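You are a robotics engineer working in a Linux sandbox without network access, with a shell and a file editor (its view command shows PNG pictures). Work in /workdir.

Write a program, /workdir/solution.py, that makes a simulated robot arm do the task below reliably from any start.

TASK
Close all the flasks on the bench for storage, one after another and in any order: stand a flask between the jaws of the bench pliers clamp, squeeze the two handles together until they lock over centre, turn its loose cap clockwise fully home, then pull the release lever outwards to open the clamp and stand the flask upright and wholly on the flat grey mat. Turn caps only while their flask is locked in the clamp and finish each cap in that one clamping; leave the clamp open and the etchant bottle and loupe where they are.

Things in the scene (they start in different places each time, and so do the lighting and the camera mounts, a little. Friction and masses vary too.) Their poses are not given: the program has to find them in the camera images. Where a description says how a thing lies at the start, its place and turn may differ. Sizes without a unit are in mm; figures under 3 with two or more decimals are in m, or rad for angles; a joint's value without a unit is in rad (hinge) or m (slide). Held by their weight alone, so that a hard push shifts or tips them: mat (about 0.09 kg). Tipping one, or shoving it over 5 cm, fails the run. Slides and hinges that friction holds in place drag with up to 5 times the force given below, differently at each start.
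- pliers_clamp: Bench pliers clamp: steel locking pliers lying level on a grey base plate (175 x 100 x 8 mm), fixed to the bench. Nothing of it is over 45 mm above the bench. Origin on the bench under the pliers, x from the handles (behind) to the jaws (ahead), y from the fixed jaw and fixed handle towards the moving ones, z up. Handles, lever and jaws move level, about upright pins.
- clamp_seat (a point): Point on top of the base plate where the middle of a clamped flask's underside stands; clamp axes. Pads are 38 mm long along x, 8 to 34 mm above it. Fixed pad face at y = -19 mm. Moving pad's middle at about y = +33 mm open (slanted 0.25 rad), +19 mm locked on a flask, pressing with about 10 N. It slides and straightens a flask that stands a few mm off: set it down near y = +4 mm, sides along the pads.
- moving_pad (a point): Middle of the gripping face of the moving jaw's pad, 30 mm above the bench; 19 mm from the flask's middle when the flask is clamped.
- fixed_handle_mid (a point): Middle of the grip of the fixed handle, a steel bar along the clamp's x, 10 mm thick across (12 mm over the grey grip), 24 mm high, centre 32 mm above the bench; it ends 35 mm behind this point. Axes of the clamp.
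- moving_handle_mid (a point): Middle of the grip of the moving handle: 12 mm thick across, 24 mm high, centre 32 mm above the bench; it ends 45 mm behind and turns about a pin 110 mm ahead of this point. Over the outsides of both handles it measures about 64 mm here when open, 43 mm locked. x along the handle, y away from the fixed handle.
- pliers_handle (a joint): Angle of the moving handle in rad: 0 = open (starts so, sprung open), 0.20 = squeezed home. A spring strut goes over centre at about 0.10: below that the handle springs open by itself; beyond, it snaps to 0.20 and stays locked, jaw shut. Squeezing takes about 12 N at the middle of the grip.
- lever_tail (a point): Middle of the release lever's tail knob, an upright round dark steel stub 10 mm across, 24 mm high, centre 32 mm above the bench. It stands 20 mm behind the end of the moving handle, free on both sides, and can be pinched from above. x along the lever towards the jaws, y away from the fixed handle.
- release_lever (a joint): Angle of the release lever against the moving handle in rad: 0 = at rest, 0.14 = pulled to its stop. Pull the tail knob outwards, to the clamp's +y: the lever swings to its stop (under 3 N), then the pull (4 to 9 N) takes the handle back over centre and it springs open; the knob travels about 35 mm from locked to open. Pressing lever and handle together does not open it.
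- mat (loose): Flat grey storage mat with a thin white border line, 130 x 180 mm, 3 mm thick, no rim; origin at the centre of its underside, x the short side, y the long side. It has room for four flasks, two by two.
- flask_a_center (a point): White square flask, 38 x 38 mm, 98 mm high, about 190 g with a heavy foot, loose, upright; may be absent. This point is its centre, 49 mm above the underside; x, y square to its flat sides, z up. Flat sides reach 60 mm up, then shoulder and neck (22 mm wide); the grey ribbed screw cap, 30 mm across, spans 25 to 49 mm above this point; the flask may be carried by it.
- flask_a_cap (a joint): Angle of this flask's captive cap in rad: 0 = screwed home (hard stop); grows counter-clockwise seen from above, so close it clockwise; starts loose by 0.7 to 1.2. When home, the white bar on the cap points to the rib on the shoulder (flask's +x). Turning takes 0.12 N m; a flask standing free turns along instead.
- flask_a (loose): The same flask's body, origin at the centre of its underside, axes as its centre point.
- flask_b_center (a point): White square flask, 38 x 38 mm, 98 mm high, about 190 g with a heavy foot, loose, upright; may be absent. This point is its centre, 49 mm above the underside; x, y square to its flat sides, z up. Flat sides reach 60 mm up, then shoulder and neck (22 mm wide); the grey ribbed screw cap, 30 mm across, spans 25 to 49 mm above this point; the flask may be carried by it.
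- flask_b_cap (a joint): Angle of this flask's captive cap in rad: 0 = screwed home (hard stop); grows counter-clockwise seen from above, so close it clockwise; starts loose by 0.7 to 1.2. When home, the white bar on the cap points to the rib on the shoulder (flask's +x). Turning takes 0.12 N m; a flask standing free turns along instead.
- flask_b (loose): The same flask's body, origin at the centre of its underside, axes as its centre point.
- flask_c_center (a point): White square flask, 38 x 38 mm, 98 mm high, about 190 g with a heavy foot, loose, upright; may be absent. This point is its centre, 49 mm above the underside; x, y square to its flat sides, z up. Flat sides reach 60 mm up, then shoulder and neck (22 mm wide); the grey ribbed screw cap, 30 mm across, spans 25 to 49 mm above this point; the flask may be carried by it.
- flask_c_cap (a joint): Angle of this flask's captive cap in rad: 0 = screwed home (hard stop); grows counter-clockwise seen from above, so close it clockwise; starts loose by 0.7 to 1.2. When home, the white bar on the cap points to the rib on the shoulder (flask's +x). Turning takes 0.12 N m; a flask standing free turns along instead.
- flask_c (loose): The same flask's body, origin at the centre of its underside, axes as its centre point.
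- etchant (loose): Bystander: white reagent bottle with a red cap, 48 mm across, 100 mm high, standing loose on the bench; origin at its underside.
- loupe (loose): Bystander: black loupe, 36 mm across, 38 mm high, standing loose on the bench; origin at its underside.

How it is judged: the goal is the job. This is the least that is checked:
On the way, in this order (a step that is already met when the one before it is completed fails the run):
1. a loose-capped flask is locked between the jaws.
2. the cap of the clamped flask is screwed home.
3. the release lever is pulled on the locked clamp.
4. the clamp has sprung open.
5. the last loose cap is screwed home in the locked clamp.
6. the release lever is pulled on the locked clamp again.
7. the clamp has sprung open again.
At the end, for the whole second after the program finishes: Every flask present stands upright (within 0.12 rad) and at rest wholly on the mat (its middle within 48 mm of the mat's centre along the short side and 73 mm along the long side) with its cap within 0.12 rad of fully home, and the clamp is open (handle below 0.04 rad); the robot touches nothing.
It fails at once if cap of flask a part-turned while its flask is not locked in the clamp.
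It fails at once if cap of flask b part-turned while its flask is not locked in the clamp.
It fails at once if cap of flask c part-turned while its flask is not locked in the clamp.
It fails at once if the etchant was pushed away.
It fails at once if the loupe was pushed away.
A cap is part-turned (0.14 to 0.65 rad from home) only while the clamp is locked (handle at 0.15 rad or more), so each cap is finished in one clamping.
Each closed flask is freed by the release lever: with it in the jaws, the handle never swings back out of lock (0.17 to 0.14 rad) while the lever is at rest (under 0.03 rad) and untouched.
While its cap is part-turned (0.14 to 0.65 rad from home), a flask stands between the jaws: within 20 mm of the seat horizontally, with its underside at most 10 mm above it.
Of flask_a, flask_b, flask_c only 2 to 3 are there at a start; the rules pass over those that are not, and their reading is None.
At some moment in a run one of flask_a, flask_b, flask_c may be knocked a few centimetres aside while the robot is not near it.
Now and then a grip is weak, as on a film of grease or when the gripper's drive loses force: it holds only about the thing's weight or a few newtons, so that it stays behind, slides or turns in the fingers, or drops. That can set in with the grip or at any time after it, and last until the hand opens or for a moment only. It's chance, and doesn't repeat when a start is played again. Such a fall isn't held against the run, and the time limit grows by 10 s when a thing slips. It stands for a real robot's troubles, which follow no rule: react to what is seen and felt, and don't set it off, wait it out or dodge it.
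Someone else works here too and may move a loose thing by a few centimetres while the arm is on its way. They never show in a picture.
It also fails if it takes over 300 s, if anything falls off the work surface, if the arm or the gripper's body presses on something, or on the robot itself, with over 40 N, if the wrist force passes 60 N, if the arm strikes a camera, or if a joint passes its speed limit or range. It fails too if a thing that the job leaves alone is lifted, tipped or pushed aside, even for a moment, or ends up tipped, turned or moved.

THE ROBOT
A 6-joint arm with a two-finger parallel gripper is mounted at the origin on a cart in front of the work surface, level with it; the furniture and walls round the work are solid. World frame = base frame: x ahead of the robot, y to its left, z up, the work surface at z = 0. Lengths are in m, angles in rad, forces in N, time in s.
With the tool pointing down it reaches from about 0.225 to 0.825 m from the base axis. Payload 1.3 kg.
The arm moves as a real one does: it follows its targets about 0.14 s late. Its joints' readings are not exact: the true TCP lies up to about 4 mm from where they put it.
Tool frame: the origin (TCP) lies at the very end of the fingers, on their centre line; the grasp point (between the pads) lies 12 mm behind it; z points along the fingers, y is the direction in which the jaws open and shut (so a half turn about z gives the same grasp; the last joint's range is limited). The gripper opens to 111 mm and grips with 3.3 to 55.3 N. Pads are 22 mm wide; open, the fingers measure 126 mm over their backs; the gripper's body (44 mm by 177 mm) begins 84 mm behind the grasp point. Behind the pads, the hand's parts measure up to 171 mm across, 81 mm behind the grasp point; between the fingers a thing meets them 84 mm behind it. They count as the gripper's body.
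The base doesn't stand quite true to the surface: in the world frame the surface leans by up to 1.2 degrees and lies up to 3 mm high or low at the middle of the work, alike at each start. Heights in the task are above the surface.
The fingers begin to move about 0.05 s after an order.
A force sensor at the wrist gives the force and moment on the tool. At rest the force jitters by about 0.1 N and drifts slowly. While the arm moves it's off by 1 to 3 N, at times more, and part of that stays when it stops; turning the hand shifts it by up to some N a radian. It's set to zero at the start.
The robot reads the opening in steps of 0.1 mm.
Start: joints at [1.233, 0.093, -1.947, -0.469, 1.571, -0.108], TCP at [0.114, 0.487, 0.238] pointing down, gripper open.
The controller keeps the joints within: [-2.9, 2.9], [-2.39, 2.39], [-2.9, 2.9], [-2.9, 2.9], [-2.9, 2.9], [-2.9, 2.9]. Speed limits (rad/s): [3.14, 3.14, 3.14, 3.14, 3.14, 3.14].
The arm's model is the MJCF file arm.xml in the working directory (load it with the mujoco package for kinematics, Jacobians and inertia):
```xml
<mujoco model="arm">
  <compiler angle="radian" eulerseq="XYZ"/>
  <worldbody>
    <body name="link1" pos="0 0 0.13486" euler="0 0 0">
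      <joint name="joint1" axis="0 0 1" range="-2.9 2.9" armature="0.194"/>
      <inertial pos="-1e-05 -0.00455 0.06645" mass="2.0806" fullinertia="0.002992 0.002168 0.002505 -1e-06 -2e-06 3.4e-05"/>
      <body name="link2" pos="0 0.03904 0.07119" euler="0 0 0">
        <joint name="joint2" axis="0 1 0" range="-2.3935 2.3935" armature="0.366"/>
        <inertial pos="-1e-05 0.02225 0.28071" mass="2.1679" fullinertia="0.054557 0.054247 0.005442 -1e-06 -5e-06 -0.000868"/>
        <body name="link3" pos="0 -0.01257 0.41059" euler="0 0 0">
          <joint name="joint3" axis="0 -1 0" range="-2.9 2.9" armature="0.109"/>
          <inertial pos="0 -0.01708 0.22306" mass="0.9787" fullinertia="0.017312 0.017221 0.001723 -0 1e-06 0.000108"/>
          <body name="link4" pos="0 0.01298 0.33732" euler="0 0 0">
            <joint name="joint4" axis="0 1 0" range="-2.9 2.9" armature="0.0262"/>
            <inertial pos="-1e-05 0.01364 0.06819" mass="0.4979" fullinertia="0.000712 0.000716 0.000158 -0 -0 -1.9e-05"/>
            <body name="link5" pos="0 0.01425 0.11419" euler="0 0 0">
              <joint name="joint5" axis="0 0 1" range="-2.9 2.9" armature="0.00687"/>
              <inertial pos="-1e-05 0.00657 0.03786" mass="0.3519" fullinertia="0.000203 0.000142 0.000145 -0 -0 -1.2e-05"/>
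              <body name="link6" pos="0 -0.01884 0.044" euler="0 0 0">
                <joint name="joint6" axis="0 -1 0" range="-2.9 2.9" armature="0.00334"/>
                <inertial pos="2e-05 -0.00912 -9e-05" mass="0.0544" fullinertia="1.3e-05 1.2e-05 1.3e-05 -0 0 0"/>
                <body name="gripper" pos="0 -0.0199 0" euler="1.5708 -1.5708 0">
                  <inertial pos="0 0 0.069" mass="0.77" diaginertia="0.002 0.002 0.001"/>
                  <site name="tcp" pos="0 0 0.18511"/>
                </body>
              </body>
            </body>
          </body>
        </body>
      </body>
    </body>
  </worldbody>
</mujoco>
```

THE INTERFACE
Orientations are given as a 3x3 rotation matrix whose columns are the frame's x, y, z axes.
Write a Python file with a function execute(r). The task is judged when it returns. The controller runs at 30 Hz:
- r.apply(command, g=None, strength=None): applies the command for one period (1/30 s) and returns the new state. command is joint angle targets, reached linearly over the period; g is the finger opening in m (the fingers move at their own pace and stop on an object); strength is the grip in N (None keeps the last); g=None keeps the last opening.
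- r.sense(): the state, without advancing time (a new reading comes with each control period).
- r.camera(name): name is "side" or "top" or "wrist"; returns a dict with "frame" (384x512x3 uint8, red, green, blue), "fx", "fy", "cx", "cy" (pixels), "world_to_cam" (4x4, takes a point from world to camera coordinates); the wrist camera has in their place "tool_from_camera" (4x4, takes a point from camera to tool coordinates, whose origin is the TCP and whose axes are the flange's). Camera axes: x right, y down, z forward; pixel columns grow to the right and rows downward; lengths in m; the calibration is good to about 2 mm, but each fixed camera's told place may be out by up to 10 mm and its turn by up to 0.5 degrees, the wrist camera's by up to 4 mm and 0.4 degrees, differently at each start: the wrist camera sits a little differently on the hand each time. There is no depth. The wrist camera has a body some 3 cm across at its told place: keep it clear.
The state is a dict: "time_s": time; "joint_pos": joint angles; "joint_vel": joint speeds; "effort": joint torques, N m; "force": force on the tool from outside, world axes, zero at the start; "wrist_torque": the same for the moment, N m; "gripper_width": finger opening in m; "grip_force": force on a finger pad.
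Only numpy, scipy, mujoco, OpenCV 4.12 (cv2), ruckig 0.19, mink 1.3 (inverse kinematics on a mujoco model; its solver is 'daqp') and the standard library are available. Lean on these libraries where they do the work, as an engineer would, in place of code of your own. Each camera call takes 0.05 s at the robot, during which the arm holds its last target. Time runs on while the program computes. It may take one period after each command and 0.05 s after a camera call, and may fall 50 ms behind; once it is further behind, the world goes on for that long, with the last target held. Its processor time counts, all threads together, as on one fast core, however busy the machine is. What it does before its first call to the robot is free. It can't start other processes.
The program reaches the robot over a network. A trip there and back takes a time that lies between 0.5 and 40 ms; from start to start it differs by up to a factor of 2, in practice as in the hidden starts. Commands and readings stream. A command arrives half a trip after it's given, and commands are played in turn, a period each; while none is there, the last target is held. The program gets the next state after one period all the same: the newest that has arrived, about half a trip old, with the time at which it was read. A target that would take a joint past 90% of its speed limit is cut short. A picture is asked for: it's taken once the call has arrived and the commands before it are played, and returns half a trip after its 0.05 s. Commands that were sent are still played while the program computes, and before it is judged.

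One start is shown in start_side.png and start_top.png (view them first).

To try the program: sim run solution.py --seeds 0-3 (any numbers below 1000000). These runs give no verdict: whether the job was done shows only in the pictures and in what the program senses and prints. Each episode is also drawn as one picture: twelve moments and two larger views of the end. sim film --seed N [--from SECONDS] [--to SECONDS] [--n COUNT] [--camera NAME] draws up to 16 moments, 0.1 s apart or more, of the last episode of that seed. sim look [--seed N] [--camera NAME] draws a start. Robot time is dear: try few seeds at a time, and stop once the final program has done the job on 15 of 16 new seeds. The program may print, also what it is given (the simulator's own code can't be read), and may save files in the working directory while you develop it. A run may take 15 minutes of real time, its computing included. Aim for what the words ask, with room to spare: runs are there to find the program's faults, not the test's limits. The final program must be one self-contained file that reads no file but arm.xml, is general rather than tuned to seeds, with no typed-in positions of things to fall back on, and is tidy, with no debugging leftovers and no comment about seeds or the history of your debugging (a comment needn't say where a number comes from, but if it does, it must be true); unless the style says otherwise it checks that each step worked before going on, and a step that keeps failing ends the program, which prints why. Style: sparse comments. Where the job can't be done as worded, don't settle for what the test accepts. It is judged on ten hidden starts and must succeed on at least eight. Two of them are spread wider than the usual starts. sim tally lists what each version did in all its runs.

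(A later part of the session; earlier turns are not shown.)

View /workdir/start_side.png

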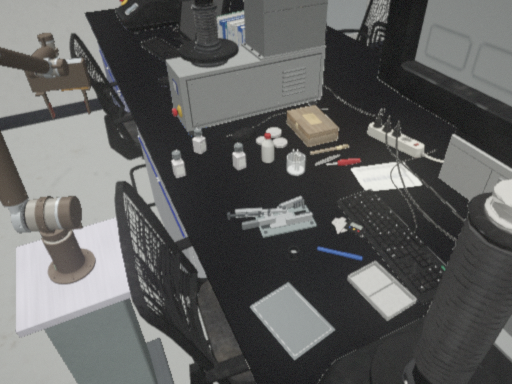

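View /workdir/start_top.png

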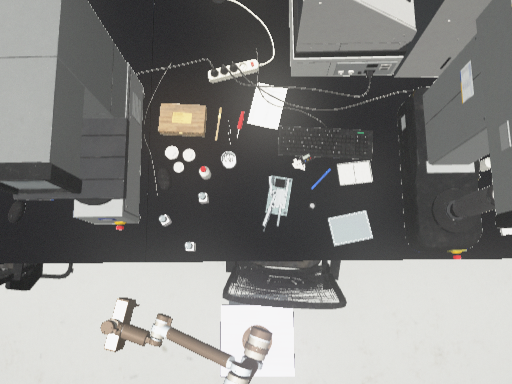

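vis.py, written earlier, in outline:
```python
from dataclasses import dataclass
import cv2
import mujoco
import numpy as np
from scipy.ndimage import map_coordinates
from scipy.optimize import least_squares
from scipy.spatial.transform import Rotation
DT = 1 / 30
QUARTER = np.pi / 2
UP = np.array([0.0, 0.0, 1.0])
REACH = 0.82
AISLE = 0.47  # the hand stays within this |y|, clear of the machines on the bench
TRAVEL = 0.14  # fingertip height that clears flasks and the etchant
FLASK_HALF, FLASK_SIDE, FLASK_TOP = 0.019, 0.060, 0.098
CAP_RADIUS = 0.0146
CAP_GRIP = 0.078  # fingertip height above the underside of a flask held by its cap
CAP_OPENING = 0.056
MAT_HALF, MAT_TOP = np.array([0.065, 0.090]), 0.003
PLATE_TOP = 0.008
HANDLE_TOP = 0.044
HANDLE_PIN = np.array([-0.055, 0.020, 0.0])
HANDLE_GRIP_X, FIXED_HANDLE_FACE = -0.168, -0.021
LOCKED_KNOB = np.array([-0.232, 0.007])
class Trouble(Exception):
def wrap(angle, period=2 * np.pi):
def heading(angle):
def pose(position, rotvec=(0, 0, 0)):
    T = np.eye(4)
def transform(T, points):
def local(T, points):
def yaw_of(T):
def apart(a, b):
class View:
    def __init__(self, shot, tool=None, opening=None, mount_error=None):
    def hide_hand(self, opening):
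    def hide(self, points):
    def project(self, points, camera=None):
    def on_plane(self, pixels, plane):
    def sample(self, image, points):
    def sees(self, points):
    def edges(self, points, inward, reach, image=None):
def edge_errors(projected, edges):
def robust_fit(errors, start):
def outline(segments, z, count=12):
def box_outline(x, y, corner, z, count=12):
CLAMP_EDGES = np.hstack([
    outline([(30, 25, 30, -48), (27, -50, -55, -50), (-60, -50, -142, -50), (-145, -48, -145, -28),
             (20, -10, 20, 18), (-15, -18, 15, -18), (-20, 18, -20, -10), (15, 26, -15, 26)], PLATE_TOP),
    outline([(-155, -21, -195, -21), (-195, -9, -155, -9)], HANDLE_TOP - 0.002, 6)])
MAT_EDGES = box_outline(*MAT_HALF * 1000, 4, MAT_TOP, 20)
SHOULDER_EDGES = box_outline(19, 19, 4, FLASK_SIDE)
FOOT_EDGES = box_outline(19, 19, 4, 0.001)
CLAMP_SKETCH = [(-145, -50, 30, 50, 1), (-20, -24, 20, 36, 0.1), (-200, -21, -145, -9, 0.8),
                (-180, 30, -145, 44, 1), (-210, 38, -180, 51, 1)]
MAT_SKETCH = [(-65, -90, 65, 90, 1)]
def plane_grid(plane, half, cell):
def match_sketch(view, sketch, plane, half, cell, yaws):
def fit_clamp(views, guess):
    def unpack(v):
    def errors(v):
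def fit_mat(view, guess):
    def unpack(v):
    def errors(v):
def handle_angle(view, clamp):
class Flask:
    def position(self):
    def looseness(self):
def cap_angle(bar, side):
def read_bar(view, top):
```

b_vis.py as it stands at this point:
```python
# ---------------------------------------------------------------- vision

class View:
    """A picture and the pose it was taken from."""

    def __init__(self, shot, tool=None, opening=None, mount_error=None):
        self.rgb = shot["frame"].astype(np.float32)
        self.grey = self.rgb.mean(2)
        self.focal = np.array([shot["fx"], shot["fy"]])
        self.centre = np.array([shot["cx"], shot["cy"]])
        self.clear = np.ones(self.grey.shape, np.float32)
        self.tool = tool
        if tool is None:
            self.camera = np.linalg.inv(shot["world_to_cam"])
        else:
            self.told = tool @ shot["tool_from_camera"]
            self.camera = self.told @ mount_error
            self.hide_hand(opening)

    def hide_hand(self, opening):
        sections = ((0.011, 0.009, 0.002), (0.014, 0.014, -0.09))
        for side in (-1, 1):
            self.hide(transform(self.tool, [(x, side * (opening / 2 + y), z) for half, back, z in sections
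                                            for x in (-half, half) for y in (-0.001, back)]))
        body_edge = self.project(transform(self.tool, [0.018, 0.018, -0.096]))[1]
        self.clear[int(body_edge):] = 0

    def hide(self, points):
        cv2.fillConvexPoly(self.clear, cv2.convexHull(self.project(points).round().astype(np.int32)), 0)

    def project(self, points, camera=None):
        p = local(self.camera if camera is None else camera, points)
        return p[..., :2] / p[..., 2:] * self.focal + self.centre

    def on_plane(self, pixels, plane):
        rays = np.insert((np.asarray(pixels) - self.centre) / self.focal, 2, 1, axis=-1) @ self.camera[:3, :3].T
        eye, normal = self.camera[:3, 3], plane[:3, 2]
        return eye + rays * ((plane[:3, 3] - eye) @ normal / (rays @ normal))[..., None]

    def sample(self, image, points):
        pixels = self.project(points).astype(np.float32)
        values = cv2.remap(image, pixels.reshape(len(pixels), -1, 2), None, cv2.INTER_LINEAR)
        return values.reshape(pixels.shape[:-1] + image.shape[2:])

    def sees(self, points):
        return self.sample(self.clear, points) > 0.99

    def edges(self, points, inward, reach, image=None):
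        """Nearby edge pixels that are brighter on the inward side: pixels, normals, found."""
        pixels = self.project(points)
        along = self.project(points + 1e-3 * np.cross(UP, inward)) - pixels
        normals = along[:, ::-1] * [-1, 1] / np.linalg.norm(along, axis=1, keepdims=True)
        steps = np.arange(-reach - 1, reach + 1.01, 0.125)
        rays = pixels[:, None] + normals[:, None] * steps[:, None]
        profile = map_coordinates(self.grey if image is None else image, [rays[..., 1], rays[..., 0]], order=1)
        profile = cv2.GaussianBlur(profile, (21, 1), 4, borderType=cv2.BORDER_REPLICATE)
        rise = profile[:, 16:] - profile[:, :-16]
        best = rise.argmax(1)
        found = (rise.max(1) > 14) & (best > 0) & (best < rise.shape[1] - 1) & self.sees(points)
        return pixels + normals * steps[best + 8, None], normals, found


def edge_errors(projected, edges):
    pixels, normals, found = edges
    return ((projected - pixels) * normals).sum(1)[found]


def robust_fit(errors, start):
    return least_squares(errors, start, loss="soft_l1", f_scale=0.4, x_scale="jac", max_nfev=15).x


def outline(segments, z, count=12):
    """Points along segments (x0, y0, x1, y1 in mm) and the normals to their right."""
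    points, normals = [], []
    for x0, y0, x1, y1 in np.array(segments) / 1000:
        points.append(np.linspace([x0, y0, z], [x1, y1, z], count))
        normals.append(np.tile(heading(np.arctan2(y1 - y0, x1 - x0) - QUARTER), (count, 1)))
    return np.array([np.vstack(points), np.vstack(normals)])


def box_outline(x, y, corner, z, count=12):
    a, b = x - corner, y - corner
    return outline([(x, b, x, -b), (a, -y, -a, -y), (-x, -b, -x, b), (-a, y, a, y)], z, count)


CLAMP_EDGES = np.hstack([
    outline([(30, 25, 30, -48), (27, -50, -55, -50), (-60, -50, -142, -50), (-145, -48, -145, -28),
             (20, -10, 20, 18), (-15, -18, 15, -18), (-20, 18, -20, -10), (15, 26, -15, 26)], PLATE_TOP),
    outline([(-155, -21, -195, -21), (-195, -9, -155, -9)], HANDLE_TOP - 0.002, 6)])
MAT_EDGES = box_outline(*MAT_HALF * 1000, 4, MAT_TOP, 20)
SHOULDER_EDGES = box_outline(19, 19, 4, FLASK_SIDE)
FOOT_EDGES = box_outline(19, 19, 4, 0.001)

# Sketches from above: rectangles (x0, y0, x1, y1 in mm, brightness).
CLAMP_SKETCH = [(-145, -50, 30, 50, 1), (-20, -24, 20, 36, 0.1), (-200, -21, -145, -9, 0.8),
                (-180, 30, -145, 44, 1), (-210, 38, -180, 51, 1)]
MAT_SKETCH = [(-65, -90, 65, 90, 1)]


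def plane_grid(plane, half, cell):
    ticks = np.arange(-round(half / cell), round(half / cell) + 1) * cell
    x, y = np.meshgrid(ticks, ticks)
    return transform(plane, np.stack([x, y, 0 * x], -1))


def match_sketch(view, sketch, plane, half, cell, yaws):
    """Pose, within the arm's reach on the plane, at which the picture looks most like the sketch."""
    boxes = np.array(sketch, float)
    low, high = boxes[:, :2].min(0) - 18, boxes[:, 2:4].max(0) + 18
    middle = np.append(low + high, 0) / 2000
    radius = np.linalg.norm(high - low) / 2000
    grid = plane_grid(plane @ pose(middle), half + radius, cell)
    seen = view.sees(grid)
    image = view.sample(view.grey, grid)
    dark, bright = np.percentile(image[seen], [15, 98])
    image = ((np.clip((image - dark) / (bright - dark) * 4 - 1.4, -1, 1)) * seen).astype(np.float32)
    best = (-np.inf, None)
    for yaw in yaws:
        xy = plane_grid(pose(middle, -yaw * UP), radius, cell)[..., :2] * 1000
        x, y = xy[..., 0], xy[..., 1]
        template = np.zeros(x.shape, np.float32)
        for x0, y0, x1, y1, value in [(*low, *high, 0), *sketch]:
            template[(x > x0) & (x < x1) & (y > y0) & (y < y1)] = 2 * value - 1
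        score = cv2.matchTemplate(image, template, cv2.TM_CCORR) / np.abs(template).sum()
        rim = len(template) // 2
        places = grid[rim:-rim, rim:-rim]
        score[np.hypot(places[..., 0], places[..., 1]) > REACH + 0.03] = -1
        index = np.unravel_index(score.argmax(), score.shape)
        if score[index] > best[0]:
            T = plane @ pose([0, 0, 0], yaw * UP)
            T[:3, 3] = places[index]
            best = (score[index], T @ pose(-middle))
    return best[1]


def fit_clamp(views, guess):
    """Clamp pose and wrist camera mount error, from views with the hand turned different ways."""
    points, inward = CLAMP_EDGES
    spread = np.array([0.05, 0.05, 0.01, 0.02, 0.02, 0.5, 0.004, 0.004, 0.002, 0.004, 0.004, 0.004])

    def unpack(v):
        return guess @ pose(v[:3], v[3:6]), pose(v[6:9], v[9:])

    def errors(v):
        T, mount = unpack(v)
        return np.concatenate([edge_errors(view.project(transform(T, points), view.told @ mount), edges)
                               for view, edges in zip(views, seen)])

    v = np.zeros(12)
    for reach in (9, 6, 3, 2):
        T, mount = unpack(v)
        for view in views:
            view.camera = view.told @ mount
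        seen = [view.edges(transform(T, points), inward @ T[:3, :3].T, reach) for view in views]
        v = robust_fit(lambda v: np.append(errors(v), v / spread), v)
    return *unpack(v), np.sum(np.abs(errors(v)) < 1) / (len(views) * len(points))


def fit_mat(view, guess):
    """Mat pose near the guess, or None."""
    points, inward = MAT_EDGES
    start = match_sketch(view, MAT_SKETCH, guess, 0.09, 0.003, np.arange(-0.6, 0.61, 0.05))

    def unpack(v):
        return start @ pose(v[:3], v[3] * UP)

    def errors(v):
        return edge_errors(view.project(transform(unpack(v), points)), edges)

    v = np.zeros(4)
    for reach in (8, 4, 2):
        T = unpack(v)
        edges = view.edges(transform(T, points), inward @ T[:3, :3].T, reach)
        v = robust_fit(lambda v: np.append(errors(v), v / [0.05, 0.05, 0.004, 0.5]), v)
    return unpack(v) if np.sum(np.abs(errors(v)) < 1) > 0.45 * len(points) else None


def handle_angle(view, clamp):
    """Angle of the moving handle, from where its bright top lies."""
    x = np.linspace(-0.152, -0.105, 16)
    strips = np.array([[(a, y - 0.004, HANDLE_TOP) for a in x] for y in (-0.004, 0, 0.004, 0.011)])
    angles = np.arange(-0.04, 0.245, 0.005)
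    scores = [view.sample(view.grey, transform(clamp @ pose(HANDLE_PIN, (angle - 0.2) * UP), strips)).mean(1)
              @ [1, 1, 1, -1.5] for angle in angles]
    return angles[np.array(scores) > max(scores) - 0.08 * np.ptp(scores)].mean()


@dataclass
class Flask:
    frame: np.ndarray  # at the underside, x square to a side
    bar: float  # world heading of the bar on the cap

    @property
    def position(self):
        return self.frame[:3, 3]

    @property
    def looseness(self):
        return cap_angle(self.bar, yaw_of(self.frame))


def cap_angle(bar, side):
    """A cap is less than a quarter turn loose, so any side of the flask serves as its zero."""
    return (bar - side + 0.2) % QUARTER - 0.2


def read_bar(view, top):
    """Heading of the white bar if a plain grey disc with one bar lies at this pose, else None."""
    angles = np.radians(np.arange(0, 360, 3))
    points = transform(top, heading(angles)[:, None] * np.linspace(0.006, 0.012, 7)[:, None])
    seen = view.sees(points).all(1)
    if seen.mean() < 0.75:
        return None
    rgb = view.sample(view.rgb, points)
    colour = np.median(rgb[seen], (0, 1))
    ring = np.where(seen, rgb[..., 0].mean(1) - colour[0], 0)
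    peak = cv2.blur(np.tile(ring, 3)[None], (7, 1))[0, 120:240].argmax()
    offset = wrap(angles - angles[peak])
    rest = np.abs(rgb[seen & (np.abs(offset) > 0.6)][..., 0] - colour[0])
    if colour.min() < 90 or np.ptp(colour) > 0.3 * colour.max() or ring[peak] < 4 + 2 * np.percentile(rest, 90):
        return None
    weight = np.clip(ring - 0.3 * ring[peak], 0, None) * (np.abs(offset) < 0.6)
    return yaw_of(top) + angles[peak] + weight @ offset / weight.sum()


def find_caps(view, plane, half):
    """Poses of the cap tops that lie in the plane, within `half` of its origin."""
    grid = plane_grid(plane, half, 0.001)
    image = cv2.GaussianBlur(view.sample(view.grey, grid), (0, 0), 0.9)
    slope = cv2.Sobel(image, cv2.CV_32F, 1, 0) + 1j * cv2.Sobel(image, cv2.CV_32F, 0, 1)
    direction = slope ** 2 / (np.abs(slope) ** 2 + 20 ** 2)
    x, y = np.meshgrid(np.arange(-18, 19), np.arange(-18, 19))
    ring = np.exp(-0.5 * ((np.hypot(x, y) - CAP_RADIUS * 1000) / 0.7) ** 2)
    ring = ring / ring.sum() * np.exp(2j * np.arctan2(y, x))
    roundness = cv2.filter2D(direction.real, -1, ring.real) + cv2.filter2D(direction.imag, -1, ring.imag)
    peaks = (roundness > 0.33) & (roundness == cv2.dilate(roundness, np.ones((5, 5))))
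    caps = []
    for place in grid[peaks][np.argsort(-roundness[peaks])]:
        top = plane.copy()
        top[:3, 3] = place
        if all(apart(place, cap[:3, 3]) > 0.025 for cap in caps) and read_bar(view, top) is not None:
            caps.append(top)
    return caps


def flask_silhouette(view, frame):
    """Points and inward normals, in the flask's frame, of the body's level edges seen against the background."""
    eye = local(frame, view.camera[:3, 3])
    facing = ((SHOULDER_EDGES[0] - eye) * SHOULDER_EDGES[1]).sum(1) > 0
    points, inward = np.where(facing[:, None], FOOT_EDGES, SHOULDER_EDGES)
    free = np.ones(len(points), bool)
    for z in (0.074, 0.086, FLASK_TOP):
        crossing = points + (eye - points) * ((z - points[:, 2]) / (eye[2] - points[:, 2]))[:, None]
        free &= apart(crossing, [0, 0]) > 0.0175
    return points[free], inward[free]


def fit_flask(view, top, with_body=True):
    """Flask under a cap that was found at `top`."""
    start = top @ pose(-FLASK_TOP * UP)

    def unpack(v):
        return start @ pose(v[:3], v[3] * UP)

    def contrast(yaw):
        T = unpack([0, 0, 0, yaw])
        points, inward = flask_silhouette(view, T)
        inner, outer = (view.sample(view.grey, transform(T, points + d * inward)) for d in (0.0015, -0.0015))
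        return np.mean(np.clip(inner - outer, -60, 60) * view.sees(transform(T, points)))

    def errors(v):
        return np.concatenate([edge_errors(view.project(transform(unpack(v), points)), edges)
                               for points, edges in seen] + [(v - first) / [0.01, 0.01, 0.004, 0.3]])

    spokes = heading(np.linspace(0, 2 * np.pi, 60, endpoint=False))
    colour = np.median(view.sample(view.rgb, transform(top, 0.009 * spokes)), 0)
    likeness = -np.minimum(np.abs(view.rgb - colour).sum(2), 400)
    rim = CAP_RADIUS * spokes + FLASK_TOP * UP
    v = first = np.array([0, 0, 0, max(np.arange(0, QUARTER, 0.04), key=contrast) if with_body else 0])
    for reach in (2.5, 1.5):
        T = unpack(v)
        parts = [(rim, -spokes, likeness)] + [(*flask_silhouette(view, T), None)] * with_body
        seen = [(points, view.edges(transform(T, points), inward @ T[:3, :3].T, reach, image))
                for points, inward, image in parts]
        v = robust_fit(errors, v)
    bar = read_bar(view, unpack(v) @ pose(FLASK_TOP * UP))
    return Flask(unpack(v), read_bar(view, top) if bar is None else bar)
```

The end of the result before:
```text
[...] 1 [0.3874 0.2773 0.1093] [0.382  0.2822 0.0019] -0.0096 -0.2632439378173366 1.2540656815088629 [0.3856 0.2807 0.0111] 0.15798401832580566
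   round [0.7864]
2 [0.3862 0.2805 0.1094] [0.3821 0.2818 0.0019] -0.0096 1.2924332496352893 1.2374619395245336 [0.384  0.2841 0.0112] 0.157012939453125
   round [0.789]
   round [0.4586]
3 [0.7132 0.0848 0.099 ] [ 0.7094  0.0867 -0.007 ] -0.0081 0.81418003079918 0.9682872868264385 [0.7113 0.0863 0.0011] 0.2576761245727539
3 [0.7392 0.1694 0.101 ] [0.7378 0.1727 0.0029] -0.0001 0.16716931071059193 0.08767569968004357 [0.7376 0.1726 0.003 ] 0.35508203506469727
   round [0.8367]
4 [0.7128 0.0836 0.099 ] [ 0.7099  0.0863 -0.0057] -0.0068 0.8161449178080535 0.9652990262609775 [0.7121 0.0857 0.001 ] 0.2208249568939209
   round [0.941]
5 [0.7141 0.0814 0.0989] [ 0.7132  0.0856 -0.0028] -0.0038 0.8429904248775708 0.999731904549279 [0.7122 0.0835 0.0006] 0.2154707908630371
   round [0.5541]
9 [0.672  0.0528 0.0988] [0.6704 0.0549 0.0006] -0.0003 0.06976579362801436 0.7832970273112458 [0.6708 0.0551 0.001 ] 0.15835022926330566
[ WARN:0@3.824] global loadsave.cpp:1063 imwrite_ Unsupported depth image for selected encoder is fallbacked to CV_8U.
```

```bash
cd /workdir; cat > t2.py <<'E'
from vis import *
import pickle,base,time
np.set_printoptions(precision=4,suppress=True,linewidth=150)
S,L=pickle.load(open('d/p1.pkl','rb'));W=S[2:15]
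v=np.load('d/v.npy');cl=pose(v[:3],v[3:6])@pose([.0575,0,0]);mo=pose(v[6:9],v[9:12])
V=[View(c,base.fk(c['q']),.111,mo) for c in W]
P,N=CLAMP_EDGES;ks=range(5,12)
E=[V[k].edges(transform(cl,P),N@cl[:3,:3].T,2.5) for k in ks]
for mode in (0,1):
  def f(x):
    o=[]
    for i,k in enumerate(ks):
        u=V[k].project(transform(cl@pose(x[6*i:6*i+3],x[6*i+3:6*i+6]),P));n=(u-V[k].centre)/278
        u=u+278*n*mode*(x[-1]*(n**2).sum(1)[:,None]+x[-2]);o.append(edge_errors(u,E[i]))
    return o
  x=least_squares(lambda x:np.concatenate(f(x)),np.zeros(44),loss='soft_l1',f_scale=.3,x_scale='jac').x
  print(x[:42].reshape(7,6),x[-2:],[np.median(abs(a)).round(2) for a in f(x)])
for c in W:print(c['q']-c['qc'])
print(np.array([s['joint_pos'] for q,s in L[-12:]]).std(0))
E
python t2.py
```

```text
[[ 0.0001  0.0002 -0.0026 -0.0203  0.0232  0.0013]
 [ 0.0005  0.     -0.0008 -0.0075  0.0181 -0.0007]
 [ 0.0005 -0.      0.0004 -0.0089  0.0025  0.0006]
 [-0.0001 -0.0001 -0.0006 -0.0006  0.0088 -0.0012]
 [ 0.0003 -0.0004  0.0001  0.0086  0.0052 -0.0059]
 [ 0.0002  0.     -0.0004  0.0166  0.0198 -0.002 ]
 [ 0.0003  0.     -0.0001  0.028   0.0133 -0.0015]] [244.7127  -9.6355] [np.float64(0.09), np.float64(0.14), np.float64(0.13), np.float64(0.09), np.float64(0.2), np.float64(0.19), np.float64(0.16)]
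[[-0.0079 -0.0023 -0.0377 -0.0166  0.0139  0.0009]
 [-0.0058 -0.002  -0.0287 -0.0052  0.012  -0.0011]
 [-0.0044 -0.0016 -0.0214 -0.007   0.0029 -0.0001]
 [-0.0051 -0.0017 -0.0228  0.0079 -0.0049 -0.0012]
 [ 0.0023 -0.0082 -0.0303  0.0149  0.0087 -0.0064]
 [-0.001   0.0065 -0.0305  0.0106  0.025  -0.0004]
 [-0.0049 -0.0018 -0.0233  0.0193 -0.0053 -0.0003]] [0.1034 0.0196] [np.float64(0.08), np.float64(0.14), np.float64(0.12), np.float64(0.08), np.float64(0.21), np.float64(0.16), np.float64(0.17)]
[ 0.0002 -0.     -0.     -0.     -0.      0.    ]
[-0.0004 -0.0002  0.001   0.0003  0.0004  0.    ]
[ 0.0001 -0.      0.0001  0.      0.0001 -0.0013]
[ 0.0007 -0.0001 -0.      0.     -0.0003 -0.    ]
[-0.0002 -0.0005  0.0014  0.0003 -0.0002 -0.    ]
[ 0.0009  0.0002 -0.     -0.0001  0.0023 -0.    ]
[ 0.0002 -0.0014  0.0003  0.0005  0.0002 -0.    ]
[ 0.0006 -0.0003  0.0004 -0.     -0.0001  0.    ]
[-0.0006 -0.0001 -0.0012 -0.0005  0.0003 -0.0002]
[ 0.0001  0.0004 -0.0001  0.      0.0002 -0.0022]
[ 0.0001 -0.     -0.      0.     -0.0001  0.0015]
[ 0.0001 -0.0004  0.0007  0.0004 -0.0001 -0.0022]
[ 0.0008  0.0001 -0.0002  0.0001 -0.0004 -0.    ]
[0. 0. 0. 0. 0. 0.]
```

```bash
cd /workdir; cat > t3.py <<'E'
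from vis import *
import vis,pickle,base,time
np.set_printoptions(precision=4,suppress=True,linewidth=150)
S,L=pickle.load(open('d/p1.pkl','rb'));W=S[2:15]
v=np.load('d/v.npy');mo=pose(v[6:9],v[9:12])
V=[View(c,base.fk(c['q']),.111,mo) for c in W]
oe=View.edges;rec=[]
def e(s,*a):
    o=oe(s,*a);rec.append((s.project(a[0]),o));return o
View.edges=e;out=[]
for k in (0,1,2,3,4,5):
    c=find_caps(V[k],pose([*V[k].camera[:2,3],.098]),.3)[0]
    for b in (False,True):
        f=fit_flask(V[k],c,b);print(k,b,f.position,f.looseness)
    u=V[k].project(f.position+[0,0,.06]).astype(int)-50;u=np.maximum(u,0)
    im=cv2.resize(W[k]['frame'][u[1]:u[1]+100,u[0]:u[0]+100,::-1],None,fx=5,fy=5,interpolation=2)
    for m,(p,n,ok) in rec[-2:]:
        for a in p[ok]:cv2.circle(im,((a-u+.5)*5).astype(int),2,(0,0,255),-1)
        for a in m:cv2.circle(im,((a-u+.5)*5).astype(int),1,(0,255,0),-1)
    out.append(im)
cv2.imwrite('m.png',np.vstack([np.hstack(out[:3]),np.hstack(out[3:])]))
E
python t3.py
```

View /workdir/m.png

```text
   round [0.7406]
0 False [ 0.3825  0.2815 -0.0004] 1.1197241565163405
0 True [ 0.3809  0.2817 -0.0034] 1.1987624824033702
   round [0.7496]
1 False [0.3831 0.2805 0.0018] 0.9877139484921662
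1 True [0.3824 0.2805 0.0007] 1.2045024363232735
   round [0.8686]
2 False [0.3829 0.2788 0.002 ] 0.9497610185669119
2 True [0.3829 0.2791 0.0024] 1.145787211031463
   round [0.8073]
   round [0.4785]
3 False [ 0.7122  0.0839 -0.0001] 0.1624905844724857
3 True [ 0.7098  0.0848 -0.0095] 0.8901687499805091
   round [0.8682]
4 False [ 0.7126  0.0836 -0.    ] 0.18197863544758647
4 True [ 0.7103  0.0845 -0.0071] 0.9030559707181471
   round [0.9502]
5 False [ 0.7131  0.0825 -0.0001] 0.24763241482521664
5 True [ 0.7143  0.086  -0.0053] 0.9885998149864916
```

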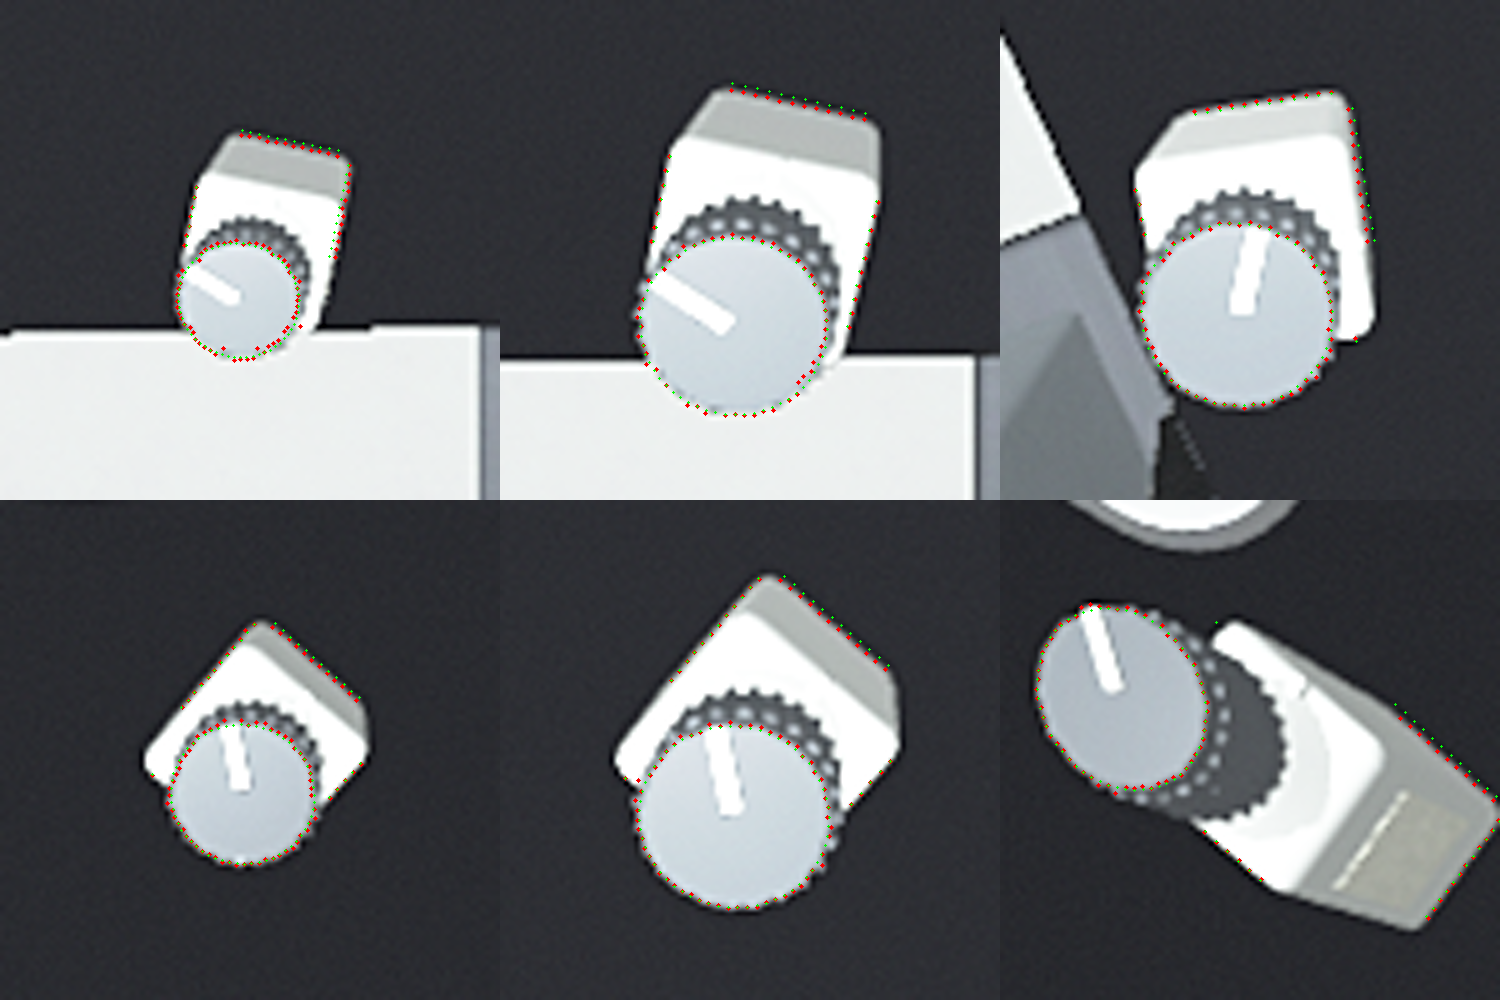

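```bash
cd /workdir; python - <<'E'
s=open('b_vis.py').read()
s=s.replace("FOOT_EDGES = box_outline(19, 19, 4, 0.001)","FOOT_EDGES = box_outline(18.5, 18.5, 4, 0.003)")
i=s.index("def fit_flask")
s=s[:i]+'''def fit_cap(view, top):
    """Refined pose of a cap's top; its size in the picture gives the height."""
    spokes = heading(np.linspace(0, 2 * np.pi, 60, endpoint=False))
    rim = transform(top, CAP_RADIUS * spokes)
    colour = np.median(view.sample(view.rgb, transform(top, 0.009 * spokes)), 0)
    likeness = -np.minimum(np.abs(view.rgb - colour).sum(2), 400)
    shift = np.zeros(3)
    for reach in (2.5, 1.5):
        edges = view.edges(rim + shift, -spokes @ top[:3, :3].T, reach, likeness)
        shift = robust_fit(lambda v: np.append(edge_errors(view.project(rim + v), edges),
                                               v / [0.02, 0.02, 0.005]), shift)
    return pose(shift) @ top


def fit_body(view, top):
    """Heading of a side of the flask under this cap, and the share of its outline that was seen."""
    def unpack(v):
        return top @ pose([v[0], v[1], -FLASK_TOP], v[2] * UP)

    def contrast(yaw):
        T = unpack([0, 0, yaw])
        points, inward = flask_silhouette(view, T)
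        inner, outer = (view.sample(view.grey, transform(T, points + d * inward)) for d in (0.0015, -0.0015))
        return np.mean(np.clip(inner - outer, -100, 100) * view.sees(transform(T, points)))

    def errors(v):
        return edge_errors(view.project(transform(unpack(v), points + v[3] * inward)), edges)

    v = np.array([0, 0, max(np.arange(0, QUARTER, 0.04), key=contrast), 0])
    for reach in (3, 2):
        T = unpack(v)
        points, inward = flask_silhouette(view, T)
        edges = view.edges(transform(T, points), inward @ T[:3, :3].T, reach)
        v = robust_fit(lambda v: np.append(errors(v), v / [0.002, 0.002, 100, 0.001]), v)
    return yaw_of(unpack(v)), np.sum(np.abs(errors(v)) < 0.8) / len(points)


def find_flasks(view, place, half):
    """Upright flasks whose undersides are near the place, the nearest first."""
    flasks = []
    for found in find_caps(view, pose(place + FLASK_TOP * UP), half):
        top = fit_cap(view, found)
        bar = read_bar(view, top)
        if bar is not None:
            flasks.append(Flask(top[:3, 3] - FLASK_TOP * UP, bar, *fit_body(view, top)))
    return sorted(flasks, key=lambda flask: apart(flask.position, place))


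'''
s=s.replace('''    frame: np.ndarray  # at the underside, x square to a side
    bar: float  # world heading of the bar on the cap

    @property
    def position(self):
        return self.frame[:3, 3]
''','''    position: np.ndarray  # middle of the underside
    bar: float  # heading of the bar on the cap
    side: float  # heading of one of the flat sides
    outline_seen: float
''').replace("cap_angle(self.bar, yaw_of(self.frame))","cap_angle(self.bar, self.side)").replace("@dataclass\n","@dataclass(eq=False)\n")
s=s.replace("roundness > 0.33","roundness > 0.4")
s=s.replace("ring = np.where(seen, rgb[..., 0].mean(1) - colour[0], 0)","ring = np.where(seen, rgb[..., 0].min(1) - colour[0], 0)")
s=s.replace("0.01, 0.02, 0.02, 0.5,","0.01, 0.003, 0.003, 0.5,")
s=s.replace('''def robust_fit(errors, start):
    return least_squares(errors, start, loss="soft_l1", f_scale=0.4, x_scale="jac", max_nfev=15).x
''','''def robust_fit(errors, start, spread):
    """Minimise pixel errors, discounting outliers, with each unknown expected within its spread of zero."""
    def residuals(v):
        e = errors(v)
        return np.append(e / (1 + (e / 0.7) ** 2) ** 0.25, v / spread)

    return least_squares(residuals, start, method="lm", x_scale="jac", ftol=1e-4).x
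''')
s=s.replace("robust_fit(lambda v: np.append(errors(v), v / spread), v)","robust_fit(errors, v, spread)")
s=s.replace("robust_fit(lambda v: np.append(errors(v), v / [0.05, 0.05, 0.004, 0.5]), v)","robust_fit(errors, v, [0.05, 0.05, 0.004, 0.5])")
s=s.replace("robust_fit(lambda v: np.append(errors(v), v / [0.002, 0.002, 100, 0.001]), v)","robust_fit(errors, v, [0.003, 0.003, 100, 0.001])")
s=s.replace('''robust_fit(lambda v: np.append(edge_errors(view.project(rim + v), edges),
                                               v / [0.02, 0.02, 0.005]), shift)''',"robust_fit(lambda v: edge_errors(view.project(rim + v), edges), shift, [0.02, 0.02, 0.004])")
open('b_vis.py','w').write(s)
E
cat > c_arm.py <<'E'
# ---------------------------------------------------------------- arm

def tool_rotation(state):
    """Tool axes for a state: x, y, z, heading of the tool's x, lean about the world's x and y."""
    c, s = np.cos(state[3]), np.sin(state[3])
    return pose(UP, [*state[4:], 0])[:3, :3] @ [[c, s, 0], [s, -c, 0], [0, 0, -1]]


def ease(u):
    u = np.clip(u, 0, 1)
    return u ** 3 * (10 - 15 * u + 6 * u * u)


class Arm:
    def __init__(self, robot):
        self.model = mujoco.MjModel.from_xml_path("arm.xml")
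        self.data = mujoco.MjData(self.model)
        self.robot = robot
        self.sensed = robot.sense()
        self.joints = np.array(self.sensed["joint_pos"])
        tool = self.tool
        lean = np.cross(-UP, tool[:3, 2])[:2]
        self.target = np.array([*tool[:3, 3], yaw_of(tool), *lean])
        self.mount_error = np.eye(4)

    def forward(self, joints):
        self.data.qpos[:] = joints
        mujoco.mj_kinematics(self.model, self.data)
        T = pose(self.data.site_xpos[0])
        T[:3, :3] = self.data.site_xmat[0].reshape(3, 3)
        return T

    def inverse(self, state):
        joints, rotation, jacobian = self.joints.copy(), tool_rotation(state), np.zeros((6, 6))
        for _ in range(30):
            T = self.forward(joints)
            error = np.append(state[:3] - T[:3, 3], Rotation.from_matrix(rotation @ T[:3, :3].T).as_rotvec())
            if np.abs(error).max() < 1e-5 and np.all(np.abs(joints) < self.model.jnt_range[:, 1] - 0.02):
                return joints
            mujoco.mj_comPos(self.model, self.data)
            mujoco.mj_jacSite(self.model, self.data, jacobian[:3], jacobian[3:], 0)
            joints += np.linalg.solve(jacobian.T @ jacobian + 1e-5 * np.eye(6), jacobian.T @ error)
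        raise Trouble(f"{state[:3].round(3)} is out of reach")

    @property
    def tool(self):
        return self.forward(self.sensed["joint_pos"])

    @property
    def opening(self):
        return self.sensed["gripper_width"]

    @property
    def wrench(self):
        return np.append(self.sensed["force"], self.sensed["wrist_torque"])

    def step(self, state=None, opening=None, strength=None):
        if state is not None:
            self.joints = self.inverse(state)
            self.target = np.array(state)
        self.sensed = self.robot.apply(self.joints, g=opening, strength=strength)

    def rest(self, seconds=0.3):
        """Hold still; returns the wrench at rest."""
        readings = []
        for _ in range(round(seconds / DT)):
            self.step()
            readings.append(self.wrench)
        return np.mean(readings[-3:], 0)

    def move(self, position, yaw=None, lean=(0, 0), speed=0.45, limit=18):
        """Straight move; backs off if the hand meets something."""
        start = self.target
        change = np.array([*position, start[3] if yaw is None else yaw, *lean]) - start
        distance, turn = np.linalg.norm(change[:3]), np.linalg.norm(change[3:])
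        if distance < 1e-4 and turn < 1e-3:
            return
        duration = max(1.875 * distance / speed, 1.875 * turn / 1.6, 2.1 * distance ** 0.5, 0.8 * turn ** 0.5, 0.2)
        count = int(np.ceil(duration / DT))
        free = self.wrench
        for i in range(1, count + 1):
            self.step(start + change * ease(i / count))
            if np.linalg.norm((self.wrench - free)[:3]) > limit:
                for back in range(3, 18, 3):
                    self.step(start + change * ease((i - back) / count))
                self.rest()
                raise Trouble("the hand met something on its way")

    def lift(self, z, **options):
        self.move([*self.target[:2], z], lean=self.target[4:], **options)

    def rise(self, z):
        self.lift(max(z, self.target[2]))

    def give_way(self, free):
        """Level step that relieves a sideways force on the hand."""
        force = (self.wrench - free)[:2]
        excess = force * max(0, 1 - 1.0 / (np.linalg.norm(force) + 1e-9))
        return np.append(np.clip(2e-5 * excess, -4e-4, 4e-4), np.zeros(4))

    def grip(self, opening, strength=None, yielding=False):
        free, widths = self.wrench, []
        for _ in range(90):
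            self.step(self.target + self.give_way(free) * yielding, opening, strength)
            widths.append(self.opening)
            if len(widths) > 8 and np.ptp(widths[-5:]) < 3e-4:
                break

    def touch_down(self, z):
        """Lower what is held until it stands, which is expected with the fingertips at z."""
        self.lift(z + 0.008, speed=0.09, limit=9)
        free = self.rest()
        while self.target[2] > z - 0.012:
            self.step(self.target + self.give_way(free) - [0, 0, 0.011 * DT, 0, 0, 0])
            if (self.wrench - free)[2] > 3.5:
                self.lift(self.tool[2, 3])
                return True
        return False

    def look(self):
        self.rest()
        return View(self.robot.camera("wrist"), self.tool, self.opening, self.mount_error)


E
cat > d_job.py <<'E'
# ---------------------------------------------------------------- task

def distance_to_path(point, start, end):
    along = (end - start)[:2]
    share = np.clip((point - start)[:2] @ along / (along @ along + 1e-12), 0, 1)
    return apart(point, start[:2] + share * along)


class Job:
    def __init__(self, robot):
        self.arm = Arm(robot)
        self.flasks = []
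        top = View(robot.camera("top"))
        middle = REACH / 2 + 0.1
        self.clamp = match_sketch(top, CLAMP_SKETCH, pose([middle, 0, PLATE_TOP]), 0.6, 0.005,
                                  np.arange(-np.pi, np.pi, 0.09))
        self.mat = match_sketch(top, MAT_SKETCH, pose([middle, 0, 0]), 0.6, 0.005, np.arange(-QUARTER, QUARTER, 0.09))

    def say(self, text):
        print(f"{self.arm.sensed['time_s']:5.1f} s: {text}")

    def at_clamp(self, x, y, z):
        return transform(self.clamp, [x, y, z])

    def locate_clamp(self):
        arm, views = self.arm, []
        for turn, x, z in ((1.5, -0.07, 0.15), (0, -0.1, 0.15), (-1.5, -0.07, 0.15)):
            arm.move(self.at_clamp(x, 0, z), yaw_of(self.clamp) + turn)
            views.append(arm.look())
        guess = match_sketch(views[1], CLAMP_SKETCH, self.clamp, 0.05, 0.002, np.arange(-0.2, 0.21, 0.025))
        self.clamp, arm.mount_error, matched = fit_clamp(views, guess @ pose(-PLATE_TOP * UP))
        self.say(f"DBG clamp {self.clamp[:3,3].round(4)} {yaw_of(self.clamp):.3f} {self.clamp[:3,2].round(3)} {arm.mount_error[:3,3].round(4)} {matched:.2f}")
        if matched < 0.6:
            raise Trouble("the clamp was not recognised")

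    def survey(self):
        """Sweep the reachable bench with the wrist camera and list the flasks."""
        sightings = []
        stops = [(0.4, -0.28), (0.61, -0.28), (0.61, 0), (0.61, 0.28), (0.4, 0.28), (0.4, 0)]
        for x, y in stops:
            self.arm.move([x, y, 0.28], 0)
            view = self.arm.look()
            below = view.camera[:3, 3] * [1, 1, 0]
            sightings += [(apart(flask.position, below), flask) for flask in find_flasks(view, below, 0.28)]
        self.flasks = []
        for _, flask in sorted(sightings, key=lambda sighting: sighting[0]):
            self.say(f"DBG seen {flask.position.round(4)} {flask.looseness:.2f} {flask.outline_seen:.2f}")
            if flask.outline_seen > 0.5 and all(apart(flask.position, other.position) > 0.03 for other in self.flasks):
                self.flasks.append(flask)

    def held_flask(self):
        """The flask in the hand as the camera sees it, or None."""
        arm = self.arm
        view = arm.look()
        if 0.024 < arm.opening < 0.036:
            for sunk in (0, 0.012):
                for flask in find_flasks(view, view.tool[:3, 3] - (CAP_GRIP + sunk) * UP, 0.035):
                    return flask
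        return None

    def pick(self, flask):
        arm = self.arm
        arm.rise(TRAVEL)
        arm.step(opening=0.08)
        for _ in range(3):
            arm.move(flask.position + 0.135 * UP, 0)
            found = find_flasks(arm.look(), flask.position, 0.12)
            if not found:
                raise Trouble("a flask is not where it was")
            moved = apart(found[0].position, flask.position)
            vars(flask).update(vars(found[0]))
            self.say(f"DBG pick {flask.position.round(4)} {flask.looseness:.2f} {flask.outline_seen:.2f} moved {moved:.4f}")
            if moved < 0.008:
                break
        arm.step(opening=CAP_OPENING)
        arm.move(flask.position + CAP_GRIP * UP, speed=0.15, limit=10)
        arm.rest(0.15)
        arm.grip(0, 40, yielding=True)
        self.say(f"DBG grip {arm.opening}")

    def carry(self, flask, place, side, height):
        arm = self.arm
        looseness = flask.bar - flask.side
        start = arm.target[:3]
        if any(distance_to_path(other.position, start, place) < 0.07 for other in self.flasks if other is not flask):
            height = 0.12
        arm.lift(height + CAP_GRIP)
        turn = wrap(side - flask.side, QUARTER)
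        arm.move([*place[:2], height + CAP_GRIP], arm.target[3] + turn)
        held = self.held_flask()
        if held is None:
            raise Trouble("the flask slipped out of the hand")
        offset = arm.tool[:3, 3] - held.position
        turn = wrap(side - (held.bar - looseness), QUARTER)
        self.say(f"DBG held {offset.round(4)} {turn:.3f}")
        arm.move([*(place + offset)[:2], arm.target[2]], arm.target[3] + turn)
        landed = arm.touch_down(place[2] + offset[2])
        self.say(f"DBG landed {landed} {arm.tool[2,3]-place[2]:.4f}")
        arm.grip(CAP_OPENING)
        flask.position = place
        arm.lift(TRAVEL)

    def squeeze(self):
        arm = self.arm
        wide, gap = 0.084, 0.005
        yaw = yaw_of(self.clamp)

        def station(opening, gap):
            return np.array([*self.at_clamp(HANDLE_GRIP_X, FIXED_HANDLE_FACE - gap + opening / 2, 0.021), yaw, 0, 0])

        arm.step(opening=wide)
        arm.move([*station(wide, gap)[:2], TRAVEL], yaw)
        arm.move(station(wide, gap)[:3], speed=0.2)
        free = arm.rest()
        relief = np.zeros(6)
        for i in range(75):
            opening = max(wide - 0.0008 * i, 0.036)
            relief += arm.give_way(free)
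            expected = max(opening, arm.opening - 0.004, 0.043)
            arm.step(station(expected, gap * (1 - ease(i / 20))) + relief, opening, 35)
        self.say(f"DBG squeezed {arm.opening} {relief[:2].round(4)}")
        arm.grip(0.06)
        arm.lift(TRAVEL)
        arm.step(opening=0.11)
        arm.move(self.at_clamp(-0.09, 0, TRAVEL))
        view = arm.look()
        self.say(f"DBG handle {handle_angle(view, self.clamp)}")

    def clamped_flask(self):
        self.arm.move(self.at_clamp(0, 0, TRAVEL))
        found = find_flasks(self.arm.look(), self.at_clamp(0, 0, PLATE_TOP), 0.04)
        if not found:
            raise Trouble("no flask stands in the clamp")
        found[0].side = yaw_of(self.clamp)
        self.say(f"DBG clamped {local(self.clamp, found[0].position).round(4)} {found[0].looseness:.3f}")
        return found[0]

    def turn_cap(self):
        arm = self.arm
        arm.move(self.at_clamp(0, 0, TRAVEL), yaw_of(self.clamp) + 0.5)
        flask = self.clamped_flask()
        arm.step(opening=CAP_OPENING)
        arm.move([*flask.position[:2], self.at_clamp(0, 0, PLATE_TOP + CAP_GRIP)[2]], speed=0.15, limit=10)
        free = arm.rest()
        arm.grip(0, 55, yielding=True)
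        start = arm.target[3]
        self.say("DBG turn")
        while start - arm.target[3] < flask.looseness + 0.15:
            rate = 0.6 if start - arm.target[3] < flask.looseness - 0.1 else 0.2
            arm.step(arm.target + arm.give_way(free) - [0, 0, 0, rate * DT, 0, 0])
            if (arm.wrench - free)[5] > 0.9:
                break
        self.say(f"DBG turned {start - arm.target[3]}")
        arm.grip(CAP_OPENING)
        arm.lift(TRAVEL)
        self.clamped_flask()

    def release(self):
        arm = self.arm
        opening = 0.05
        x, y = LOCKED_KNOB + [-0.002, opening / 2 - 0.005]
        arm.step(opening=opening)
        arm.move(self.at_clamp(x, y - 0.009, TRAVEL), yaw_of(self.clamp))
        arm.move(self.at_clamp(x, y - 0.009, 0.023), speed=0.2)
        self.say("DBG pull")
        arm.move(self.at_clamp(x, y + 0.040, 0.023), speed=0.06, limit=30)
        arm.rest(0.2)
        arm.move(self.at_clamp(x, y + 0.025, 0.023))
        arm.lift(TRAVEL)
        arm.step(opening=0.11)
        arm.move(self.at_clamp(-0.11, 0.02, TRAVEL))
        self.say(f"DBG handle {handle_angle(arm.look(), self.clamp)}")

    def run(self):
        arm = self.arm
        arm.move([0.4, 0.25, 0.28], 1.3)
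        self.locate_clamp()
        self.survey()
        seat = self.at_clamp(0, 0.004, PLATE_TOP)
        arm.move(self.mat[:3, 3] + [-0.06, 0, 0.2], 0)
        self.mat = fit_mat(arm.look(), self.mat)
        for i, flask in enumerate(sorted(self.flasks, key=lambda f: apart(f.position, seat))):
            self.pick(flask)
            self.carry(flask, seat, yaw_of(self.clamp), 0.058)
            self.squeeze()
            self.turn_cap()
            self.release()
            self.pick(flask)
            flask.side = yaw_of(self.clamp)
            self.carry(flask, transform(self.mat, [0, (i - 1) * 0.05, MAT_TOP]), yaw_of(self.mat), 0.058)


def execute(r):
    job = Job(r)
    try:
        job.run()
    except Trouble as trouble:
        job.say(f"stopped: {trouble}")
E
cat > e_dev.py <<'E'

import pickle,hashlib
_ex=execute
class _R:
    def __init__(s,r):s.r=r;s.log=[];s.shots=[];s.s=None
    def sense(s):s.s=s.r.sense();return s.s
    def apply(s,q,g=None,strength=None):
        s.s=s.r.apply(q,g=g,strength=strength);s.log.append((np.array(q),g,s.s));return s.s
    def camera(s,n):
        c=s.r.camera(n);s.shots.append(dict(c,name=n,q=s.s['joint_pos'],w=s.s['gripper_width'],t=s.s['time_s']));return c
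def execute(r):
    R=_R(r)
    try:_ex(R)
    finally:
        R.camera('top');R.camera('side')
        n='%d'%(R.shots[0]['cx']*1e6%1e5);print('rec',n);pickle.dump((R.shots,R.log),open(f'd/{n}.pkl','wb'))
E
cat > mk.sh <<'E'
cat a_head.py b_vis.py c_arm.py d_job.py e_dev.py > dev.py
cat a_head.py b_vis.py c_arm.py d_job.py | grep -v DBG > solution.py
E
sh mk.sh; time sim run dev.py --seeds 0
```

```text
seed 0: ran (67.02 s, 0.13 s of it while the program computed)
  peaks (forces smoothed over 0.04 s; joint_speed as a share of its limit): {'wrist_N': 6.75, 'joint_speed': 0.81}; upsets: ['flask_b knocked at 59.3 s']
  printed:
      8.0 s: DBG clamp [ 0.6525 -0.0874 -0.0019] -0.171 [ 0.002 -0.002  1.   ] [-0.0012 -0.0033 -0.0002] 0.90
     17.7 s: DBG seen [ 3.831e-01  2.802e-01 -2.000e-04] 1.25 1.00
     17.7 s: DBG seen [ 0.713   0.0854 -0.0045] 0.89 1.00
     17.7 s: DBG seen [ 0.7116  0.0858 -0.0035] 0.84 1.00
     22.0 s: DBG pick [ 0.711   0.0829 -0.0051] 0.91 0.97 moved 0.0031
     23.4 s: DBG grip 0.029355
     25.2 s: DBG held [-0.0001  0.001   0.0783] -0.001
     28.2 s: DBG landed True 0.0754
     34.1 s: DBG squeezed 0.041509 [-0.0004  0.0001]
     36.3 s: DBG handle 0.20249999999999987
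     37.3 s: DBG clamped [ 0.0013 -0.002   0.0041] 0.920
     38.9 s: DBG turn
     41.3 s: DBG turned 1.0333333333333348
     42.9 s: DBG clamped [ 0.0012 -0.0012  0.003 ] 0.020
     45.1 s: DBG pull
     49.0 s: DBG handle 0.012499999999999975
     50.3 s: DBG pick [ 0.6542 -0.0897  0.002 ] -0.03 0.56 moved 0.0063
     51.8 s: DBG grip 0.029355
     53.8 s: DBG held [-0.0004  0.0009  0.0764] -0.009
     57.0 s: DBG landed True 0.0734
     61.3 s: DBG pick [ 0.3825  0.2788 -0.0004] 1.24 1.00 moved 0.0015
     62.7 s: DBG grip 0.029252
     65.5 s: stopped: the flask slipped out of the hand
    rec 51352
seed 0 drawn, picture: /workdir/pics/film_3_0.png
1 run

real	2m2.328s
user	0m0.034s
sys	0m0.020s
```

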